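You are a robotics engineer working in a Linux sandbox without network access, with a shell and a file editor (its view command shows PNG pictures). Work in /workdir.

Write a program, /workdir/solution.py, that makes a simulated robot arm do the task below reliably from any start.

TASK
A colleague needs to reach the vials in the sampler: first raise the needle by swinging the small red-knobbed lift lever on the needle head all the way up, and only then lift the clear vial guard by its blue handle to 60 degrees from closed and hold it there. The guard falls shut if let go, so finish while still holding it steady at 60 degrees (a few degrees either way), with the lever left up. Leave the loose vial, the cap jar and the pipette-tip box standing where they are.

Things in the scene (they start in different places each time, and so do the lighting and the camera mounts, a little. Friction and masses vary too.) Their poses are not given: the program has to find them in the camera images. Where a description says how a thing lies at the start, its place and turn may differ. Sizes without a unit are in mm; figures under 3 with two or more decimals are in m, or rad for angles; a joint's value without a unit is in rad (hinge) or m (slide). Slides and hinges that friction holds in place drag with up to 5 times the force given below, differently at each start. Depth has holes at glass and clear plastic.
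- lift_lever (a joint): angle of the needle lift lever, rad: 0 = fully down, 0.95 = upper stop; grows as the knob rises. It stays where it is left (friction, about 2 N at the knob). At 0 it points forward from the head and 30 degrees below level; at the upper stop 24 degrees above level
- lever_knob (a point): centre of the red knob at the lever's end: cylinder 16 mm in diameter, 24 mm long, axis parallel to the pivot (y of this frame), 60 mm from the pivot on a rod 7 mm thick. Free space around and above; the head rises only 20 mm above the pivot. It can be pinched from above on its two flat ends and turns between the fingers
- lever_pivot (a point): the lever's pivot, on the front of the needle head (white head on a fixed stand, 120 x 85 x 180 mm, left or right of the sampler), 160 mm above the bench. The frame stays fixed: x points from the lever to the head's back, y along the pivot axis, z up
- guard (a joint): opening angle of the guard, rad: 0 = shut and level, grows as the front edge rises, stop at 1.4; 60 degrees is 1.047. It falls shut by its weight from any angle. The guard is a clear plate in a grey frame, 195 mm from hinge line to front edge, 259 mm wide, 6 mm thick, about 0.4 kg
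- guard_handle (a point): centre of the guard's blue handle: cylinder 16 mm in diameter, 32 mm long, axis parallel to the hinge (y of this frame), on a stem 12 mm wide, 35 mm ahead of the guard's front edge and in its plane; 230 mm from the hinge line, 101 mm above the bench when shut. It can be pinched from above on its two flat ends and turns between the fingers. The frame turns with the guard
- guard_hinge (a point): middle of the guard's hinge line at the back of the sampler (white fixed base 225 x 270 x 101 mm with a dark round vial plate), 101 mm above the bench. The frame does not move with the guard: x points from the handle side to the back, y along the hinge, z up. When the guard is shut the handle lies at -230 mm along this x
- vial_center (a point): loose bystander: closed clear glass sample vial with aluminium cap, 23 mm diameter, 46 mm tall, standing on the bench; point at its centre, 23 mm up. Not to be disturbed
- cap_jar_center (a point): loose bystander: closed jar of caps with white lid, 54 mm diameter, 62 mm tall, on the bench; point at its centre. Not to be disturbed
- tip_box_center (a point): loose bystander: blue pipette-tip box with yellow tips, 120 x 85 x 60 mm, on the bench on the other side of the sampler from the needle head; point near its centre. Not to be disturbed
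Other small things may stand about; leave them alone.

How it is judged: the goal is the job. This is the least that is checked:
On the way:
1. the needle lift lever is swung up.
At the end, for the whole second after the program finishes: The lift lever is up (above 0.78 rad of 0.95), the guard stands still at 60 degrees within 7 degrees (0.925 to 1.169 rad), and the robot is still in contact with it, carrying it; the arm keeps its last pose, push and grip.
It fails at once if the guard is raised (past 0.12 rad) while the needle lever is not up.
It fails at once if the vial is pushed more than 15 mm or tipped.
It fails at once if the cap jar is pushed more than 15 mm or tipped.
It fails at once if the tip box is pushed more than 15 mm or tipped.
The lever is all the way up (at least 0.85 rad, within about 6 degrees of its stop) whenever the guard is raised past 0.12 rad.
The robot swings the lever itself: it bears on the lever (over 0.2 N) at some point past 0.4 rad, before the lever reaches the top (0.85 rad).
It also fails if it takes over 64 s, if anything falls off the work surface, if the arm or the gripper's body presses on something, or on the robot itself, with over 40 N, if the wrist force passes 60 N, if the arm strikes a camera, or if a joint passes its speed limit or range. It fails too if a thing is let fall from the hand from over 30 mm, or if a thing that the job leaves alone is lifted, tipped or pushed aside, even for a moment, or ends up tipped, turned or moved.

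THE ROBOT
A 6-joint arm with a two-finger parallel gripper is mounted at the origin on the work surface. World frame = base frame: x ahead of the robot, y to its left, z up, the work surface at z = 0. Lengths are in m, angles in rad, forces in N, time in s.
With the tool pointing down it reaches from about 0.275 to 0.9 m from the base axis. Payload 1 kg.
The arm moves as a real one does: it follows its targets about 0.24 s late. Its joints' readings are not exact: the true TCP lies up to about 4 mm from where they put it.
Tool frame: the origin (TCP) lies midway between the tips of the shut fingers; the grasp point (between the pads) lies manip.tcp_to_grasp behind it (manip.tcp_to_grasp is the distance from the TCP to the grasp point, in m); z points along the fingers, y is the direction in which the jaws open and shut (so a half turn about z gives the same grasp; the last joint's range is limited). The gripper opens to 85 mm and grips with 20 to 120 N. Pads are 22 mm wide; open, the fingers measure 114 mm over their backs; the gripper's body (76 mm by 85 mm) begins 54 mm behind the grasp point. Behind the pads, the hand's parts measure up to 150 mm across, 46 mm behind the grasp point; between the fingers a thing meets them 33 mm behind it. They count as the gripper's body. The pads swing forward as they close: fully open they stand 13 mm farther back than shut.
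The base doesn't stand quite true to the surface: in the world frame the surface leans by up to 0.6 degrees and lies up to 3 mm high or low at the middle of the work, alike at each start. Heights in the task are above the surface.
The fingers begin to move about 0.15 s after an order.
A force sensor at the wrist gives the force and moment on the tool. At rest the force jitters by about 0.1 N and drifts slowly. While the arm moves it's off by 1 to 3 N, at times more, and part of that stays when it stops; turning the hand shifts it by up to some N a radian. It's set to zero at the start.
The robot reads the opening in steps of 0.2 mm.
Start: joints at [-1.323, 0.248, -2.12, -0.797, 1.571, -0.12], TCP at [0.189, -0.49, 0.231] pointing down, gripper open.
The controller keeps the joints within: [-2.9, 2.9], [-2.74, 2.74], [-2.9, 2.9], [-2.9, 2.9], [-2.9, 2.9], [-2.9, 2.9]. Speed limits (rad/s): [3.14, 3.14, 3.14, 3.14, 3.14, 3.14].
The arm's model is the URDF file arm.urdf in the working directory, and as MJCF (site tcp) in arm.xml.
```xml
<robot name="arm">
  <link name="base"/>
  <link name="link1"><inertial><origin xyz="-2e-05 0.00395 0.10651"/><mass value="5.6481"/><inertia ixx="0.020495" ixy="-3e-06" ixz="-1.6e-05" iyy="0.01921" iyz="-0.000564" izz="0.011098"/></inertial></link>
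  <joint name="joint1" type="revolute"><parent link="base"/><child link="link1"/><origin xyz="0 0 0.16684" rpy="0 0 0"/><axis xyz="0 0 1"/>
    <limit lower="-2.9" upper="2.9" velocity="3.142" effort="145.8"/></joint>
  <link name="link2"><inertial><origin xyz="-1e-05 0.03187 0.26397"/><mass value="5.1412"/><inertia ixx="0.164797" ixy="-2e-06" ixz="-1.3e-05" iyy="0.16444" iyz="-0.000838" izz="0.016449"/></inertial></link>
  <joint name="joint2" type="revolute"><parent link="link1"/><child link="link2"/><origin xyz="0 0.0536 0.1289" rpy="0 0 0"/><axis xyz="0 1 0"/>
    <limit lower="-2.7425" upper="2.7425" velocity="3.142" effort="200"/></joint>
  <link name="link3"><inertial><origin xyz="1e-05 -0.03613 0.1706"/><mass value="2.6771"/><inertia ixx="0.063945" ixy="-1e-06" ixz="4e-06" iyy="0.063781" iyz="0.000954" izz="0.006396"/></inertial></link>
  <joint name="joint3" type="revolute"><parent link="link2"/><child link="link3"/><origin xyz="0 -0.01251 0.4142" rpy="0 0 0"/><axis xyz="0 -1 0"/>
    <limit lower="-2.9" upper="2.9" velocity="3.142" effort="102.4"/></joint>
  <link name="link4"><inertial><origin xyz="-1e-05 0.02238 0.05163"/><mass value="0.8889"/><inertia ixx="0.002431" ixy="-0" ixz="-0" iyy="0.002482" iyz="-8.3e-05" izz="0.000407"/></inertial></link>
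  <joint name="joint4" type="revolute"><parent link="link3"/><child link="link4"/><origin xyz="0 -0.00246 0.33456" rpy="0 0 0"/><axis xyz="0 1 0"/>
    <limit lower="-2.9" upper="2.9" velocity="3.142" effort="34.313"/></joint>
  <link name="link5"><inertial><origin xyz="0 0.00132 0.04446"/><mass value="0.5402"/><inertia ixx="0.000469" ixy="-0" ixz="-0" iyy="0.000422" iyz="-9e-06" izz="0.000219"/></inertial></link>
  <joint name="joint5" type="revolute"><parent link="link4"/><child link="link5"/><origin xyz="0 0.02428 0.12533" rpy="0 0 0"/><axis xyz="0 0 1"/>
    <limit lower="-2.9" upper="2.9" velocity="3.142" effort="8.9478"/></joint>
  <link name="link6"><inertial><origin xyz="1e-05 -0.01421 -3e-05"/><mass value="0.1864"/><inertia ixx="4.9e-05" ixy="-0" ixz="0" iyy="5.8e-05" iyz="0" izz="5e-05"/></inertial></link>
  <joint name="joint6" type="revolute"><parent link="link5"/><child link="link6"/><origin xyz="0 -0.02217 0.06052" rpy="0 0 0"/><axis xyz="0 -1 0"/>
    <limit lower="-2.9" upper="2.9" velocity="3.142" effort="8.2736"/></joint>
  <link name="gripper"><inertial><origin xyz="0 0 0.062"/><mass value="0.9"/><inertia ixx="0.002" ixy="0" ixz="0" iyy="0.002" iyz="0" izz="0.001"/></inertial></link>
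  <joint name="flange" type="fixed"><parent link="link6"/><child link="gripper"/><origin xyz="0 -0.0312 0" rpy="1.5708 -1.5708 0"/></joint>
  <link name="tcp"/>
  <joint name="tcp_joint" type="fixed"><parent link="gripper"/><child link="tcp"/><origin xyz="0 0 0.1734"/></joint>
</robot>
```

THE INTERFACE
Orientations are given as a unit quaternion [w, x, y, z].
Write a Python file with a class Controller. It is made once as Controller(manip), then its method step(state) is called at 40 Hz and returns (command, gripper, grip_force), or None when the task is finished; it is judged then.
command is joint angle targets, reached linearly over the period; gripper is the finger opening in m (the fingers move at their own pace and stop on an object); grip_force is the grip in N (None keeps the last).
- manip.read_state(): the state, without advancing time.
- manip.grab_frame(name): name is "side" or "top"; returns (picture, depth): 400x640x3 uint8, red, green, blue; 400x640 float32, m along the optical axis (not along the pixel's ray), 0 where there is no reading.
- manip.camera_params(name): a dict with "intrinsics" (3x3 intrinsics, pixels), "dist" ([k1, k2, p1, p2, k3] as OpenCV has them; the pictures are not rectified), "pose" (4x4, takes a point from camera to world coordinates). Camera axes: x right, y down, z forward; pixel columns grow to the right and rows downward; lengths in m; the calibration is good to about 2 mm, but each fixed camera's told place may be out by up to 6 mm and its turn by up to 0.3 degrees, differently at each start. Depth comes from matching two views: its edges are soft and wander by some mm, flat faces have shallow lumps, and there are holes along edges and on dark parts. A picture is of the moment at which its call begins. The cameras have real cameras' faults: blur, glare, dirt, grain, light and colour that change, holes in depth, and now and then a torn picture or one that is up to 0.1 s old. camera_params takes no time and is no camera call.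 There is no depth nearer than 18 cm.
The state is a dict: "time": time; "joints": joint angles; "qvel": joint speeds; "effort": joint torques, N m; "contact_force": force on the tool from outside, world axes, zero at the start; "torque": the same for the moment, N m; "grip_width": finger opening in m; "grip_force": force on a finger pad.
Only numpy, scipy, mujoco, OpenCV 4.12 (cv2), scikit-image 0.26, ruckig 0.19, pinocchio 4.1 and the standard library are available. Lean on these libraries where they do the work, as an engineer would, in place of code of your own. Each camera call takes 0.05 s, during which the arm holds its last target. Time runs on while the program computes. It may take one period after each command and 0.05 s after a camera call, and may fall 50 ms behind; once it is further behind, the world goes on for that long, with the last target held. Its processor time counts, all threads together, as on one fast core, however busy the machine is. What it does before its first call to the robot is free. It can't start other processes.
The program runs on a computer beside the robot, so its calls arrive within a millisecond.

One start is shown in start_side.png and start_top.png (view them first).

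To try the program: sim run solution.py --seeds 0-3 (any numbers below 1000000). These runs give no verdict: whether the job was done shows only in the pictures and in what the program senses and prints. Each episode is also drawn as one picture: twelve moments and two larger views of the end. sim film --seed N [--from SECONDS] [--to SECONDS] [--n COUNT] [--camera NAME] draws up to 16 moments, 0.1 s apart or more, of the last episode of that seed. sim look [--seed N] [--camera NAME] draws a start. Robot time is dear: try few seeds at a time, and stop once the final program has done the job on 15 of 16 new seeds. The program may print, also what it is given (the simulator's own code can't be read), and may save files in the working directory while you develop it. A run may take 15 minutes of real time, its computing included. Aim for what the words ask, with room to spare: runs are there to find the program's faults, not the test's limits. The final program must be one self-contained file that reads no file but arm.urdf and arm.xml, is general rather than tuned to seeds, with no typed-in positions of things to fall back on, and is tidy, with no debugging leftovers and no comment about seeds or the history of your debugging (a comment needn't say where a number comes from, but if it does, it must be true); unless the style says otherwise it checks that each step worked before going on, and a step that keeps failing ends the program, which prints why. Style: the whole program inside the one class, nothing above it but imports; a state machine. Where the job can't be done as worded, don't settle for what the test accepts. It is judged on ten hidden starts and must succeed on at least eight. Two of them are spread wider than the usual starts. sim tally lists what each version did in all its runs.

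View /workdir/start_side.png

View /workdir/start_top.png

```bash
cd /workdir; ls -la; cat arm.xml; sim --help; nproc
```

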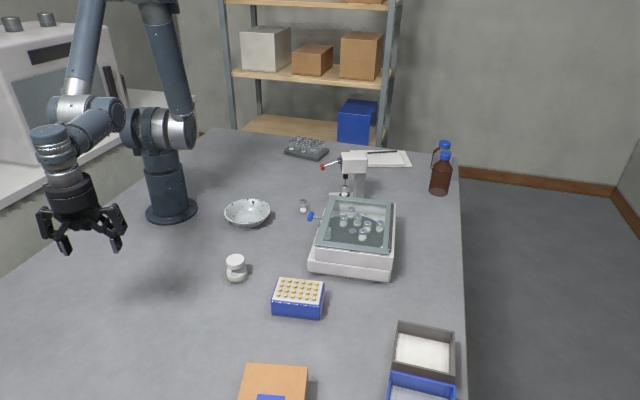

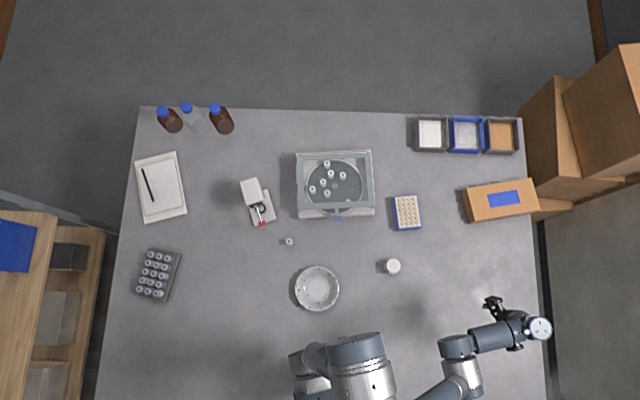

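```text
total 612
drwxr-xr-x  3 agent agent   4096 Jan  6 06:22 .
drwxr-xr-x 23 root  root    4096 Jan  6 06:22 ..
-rw-r--r--  1 agent agent   3038 Jan  1  1970 arm.urdf
-rw-r--r--  1 agent agent   2079 Jan  1  1970 arm.xml
drwxr-xr-x  2 agent agent   4096 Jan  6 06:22 pics
-rw-r--r--  1 agent agent 291300 Jan  1  1970 start_side.png
-rw-r--r--  1 agent agent 307682 Jan  1  1970 start_top.png
<mujoco model="arm">
  <compiler angle="radian" eulerseq="XYZ"/>
  <worldbody>
    <body name="link1" pos="0 0 0.16684" euler="0 0 0">
      <joint name="joint1" axis="0 0 1" range="-2.9 2.9" armature="2.01"/>
      <inertial pos="-2e-05 0.00395 0.10651" mass="5.6481" fullinertia="0.020495 0.01921 0.011098 -3e-06 -1.6e-05 -0.000564"/>
      <body name="link2" pos="0 0.0536 0.1289" euler="0 0 0">
        <joint name="joint2" axis="0 1 0" range="-2.7425 2.7425" armature="3.22"/>
        <inertial pos="-1e-05 0.03187 0.26397" mass="5.1412" fullinertia="0.164797 0.16444 0.016449 -2e-06 -1.3e-05 -0.000838"/>
        <body name="link3" pos="0 -0.01251 0.4142" euler="0 0 0">
          <joint name="joint3" axis="0 -1 0" range="-2.9 2.9" armature="1.08"/>
          <inertial pos="1e-05 -0.03613 0.1706" mass="2.6771" fullinertia="0.063945 0.063781 0.006396 -1e-06 4e-06 0.000954"/>
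          <body name="link4" pos="0 -0.00246 0.33456" euler="0 0 0">
            <joint name="joint4" axis="0 1 0" range="-2.9 2.9" armature="0.202"/>
            <inertial pos="-1e-05 0.02238 0.05163" mass="0.8889" fullinertia="0.002431 0.002482 0.000407 -0 -0 -8.3e-05"/>
            <body name="link5" pos="0 0.02428 0.12533" euler="0 0 0">
              <joint name="joint5" axis="0 0 1" range="-2.9 2.9" armature="0.0332"/>
              <inertial pos="0 0.00132 0.04446" mass="0.5402" fullinertia="0.000469 0.000422 0.000219 -0 -0 -9e-06"/>
              <body name="link6" pos="0 -0.02217 0.06052" euler="0 0 0">
                <joint name="joint6" axis="0 -1 0" range="-2.9 2.9" armature="0.0186"/>
                <inertial pos="1e-05 -0.01421 -3e-05" mass="0.1864" fullinertia="4.9e-05 5.8e-05 5e-05 -0 0 0"/>
                <body name="gripper" pos="0 -0.0312 0" euler="1.5708 -1.5708 0">
                  <inertial pos="0 0 0.062" mass="0.9" diaginertia="0.002 0.002 0.001"/>
                  <site name="tcp" pos="0 0 0.1734"/>
                </body>
              </body>
            </body>
          </body>
        </body>
      </body>
    </body>
  </worldbody>
</mujoco>usage: sim [-h] {run,look,film,tally} ...

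positional arguments:
  {run,look,film,tally}

options:
  -h, --help            show this help message and exit
4
```

```bash
cd /workdir; sim run --help; sim look --help; sim film --help; mkdir -p data; cat > cap.py <<'E'
import numpy as np, pickle, time, os
class Controller:
    def __init__(s, m):
        s.m=m
        print([a for a in dir(m) if not a.startswith('_')], m.tcp_to_grasp)
    def step(s, st):
        d={'state':st}
        for c in ('side','top'):
            d[c]=dict(p=s.m.camera_params(c), f=[s.m.grab_frame(c) for _ in range(5)])
        n=len(os.listdir('/workdir/data'))
        pickle.dump(d,open(f'/workdir/data/c{n:02d}_{os.getpid()}.pkl','wb'))
        print(n, st, d['side']['p'], d['top']['p'])
        return None
E
time sim run cap.py --seeds 0-0; ls data pics
```

```text
usage: sim run [-h] [--seeds SEEDS] [--film] program

positional arguments:
  program

options:
  -h, --help     show this help message and exit
  --seeds SEEDS
  --film
usage: sim look [-h] [--seed SEED] [--camera CAMERA]

options:
  -h, --help       show this help message and exit
  --seed SEED
  --camera CAMERA
usage: sim film [-h] [--seed SEED] [--from START] [--to STOP] [--n N]
                [--camera CAMERA]

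options:
  -h, --help       show this help message and exit
  --seed SEED
  --from START
  --to STOP
  --n N
  --camera CAMERA
seed 0: ran (1.8 s)
  peaks (forces smoothed over 0.04 s; joint_speed as a share of its limit): {'wrist_N': 0.05, 'joint_speed': 0.0}
  printed:
    ['MotionError', 'camera_params', 'grab_frame', 'read_state', 'tcp_to_grasp'] 0.0187
    0 {'time': 0.0, 'joints': array([-1.32311623,  0.24762812, -2.12676438, -0.79077721,  1.5707722 ,
           -0.12012049]), 'qvel': array([-0.00029472, -0.00014538, -0.00144075, -0.00101536, -0.00206695,
            0.00018187]), 'effort': array([-1.45832512e-02, -2.75845799e+01,  1.18847141e+01, -3.43862105e+00,
            1.36003769e-02,  1.24655992e-03]), 'contact_force': array([0., 0., 0.]), 'torque': array([-5.45819572e-05, -7.67985576e-04,  4.64562462e-04]), 'grip_force': 0.0, 'grip_width': 0.0855} {'intrinsics': array([[392.82,   0.  , 321.86],
           [  0.  , 392.22, 203.25],
           [  0.  ,   0.  ,   1.  ]]), 'dist': array([-0.05363,  0.0599 ,  0.00045,  0.00134, -0.0205 ]), 'pose': array([[ 0.96606935,  0.13961653, -0.21729527,  0.78918731],
           [ 0.2582231 , -0.50400514,  0.82419637, -0.94277045],
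           [ 0.0055535 , -0.85234151, -0.52295613,  0.72179338],
           [ 0.        ,  0.        ,  0.        ,  1.        ]])} {'intrinsics': array([[391.97,   0.  , 324.31],
           [  0.  , 391.51, 203.04],
           [  0.  ,   0.  ,   1.  ]]), 'dist': array([-5.293e-02,  5.821e-02,  7.000e-05,  2.400e-04, -1.911e-02]), 'pose': array([[-2.27747852e-02, -9.75799890e-01,  2.17476169e-01,
             2.65901663e-01],
           [-9.99722649e-01,  2.35333434e-02,  8.98329507e-04,
            -9.08342312e-03],
           [-5.99453119e-03, -2.17395392e-01, -9.76065218e-01,
             1.35935892e+00],
           [ 0.00000000e+00,  0.00000000e+00,  0.00000000e+00,
             1.00000000e+00]])}
1 run
data:
c00_939.pkl

pics:

real	0m22.220s
user	0m0.066s
sys	0m0.039s
```

```bash
cd /workdir; time sim run cap.py --seeds 1-11 | grep -E "^seed|run"; ls data pics; sim tally
```

```text
seed 1: ran (1.8 s)
seed 2: ran (1.8 s)
seed 3: ran (1.8 s)
seed 4: ran (1.8 s)
seed 5: ran (1.8 s)
seed 6: ran (1.8 s)
seed 7: ran (1.8 s)
seed 8: ran (1.8 s)
seed 9: ran (1.8 s)
seed 10: ran (1.8 s)
seed 11: ran (1.8 s)
11 run
data:
c00_939.pkl
c01_1476.pkl
c02_1475.pkl
c03_1471.pkl
c04_1470.pkl
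c05_3512.pkl
c06_3515.pkl
c07_3518.pkl
c08_3521.pkl
c09_5603.pkl
c10_5605.pkl
c11_5609.pkl

pics:
version 1, cap.py: 12 runs, on seeds 0-11; peak wrist force 0 N, highest fall 0 mm, largest shift of a thing to be left alone 0 mm
The program as it stands hasn't run.

real	1m7.934s
user	0m0.073s
sys	0m0.031s
```

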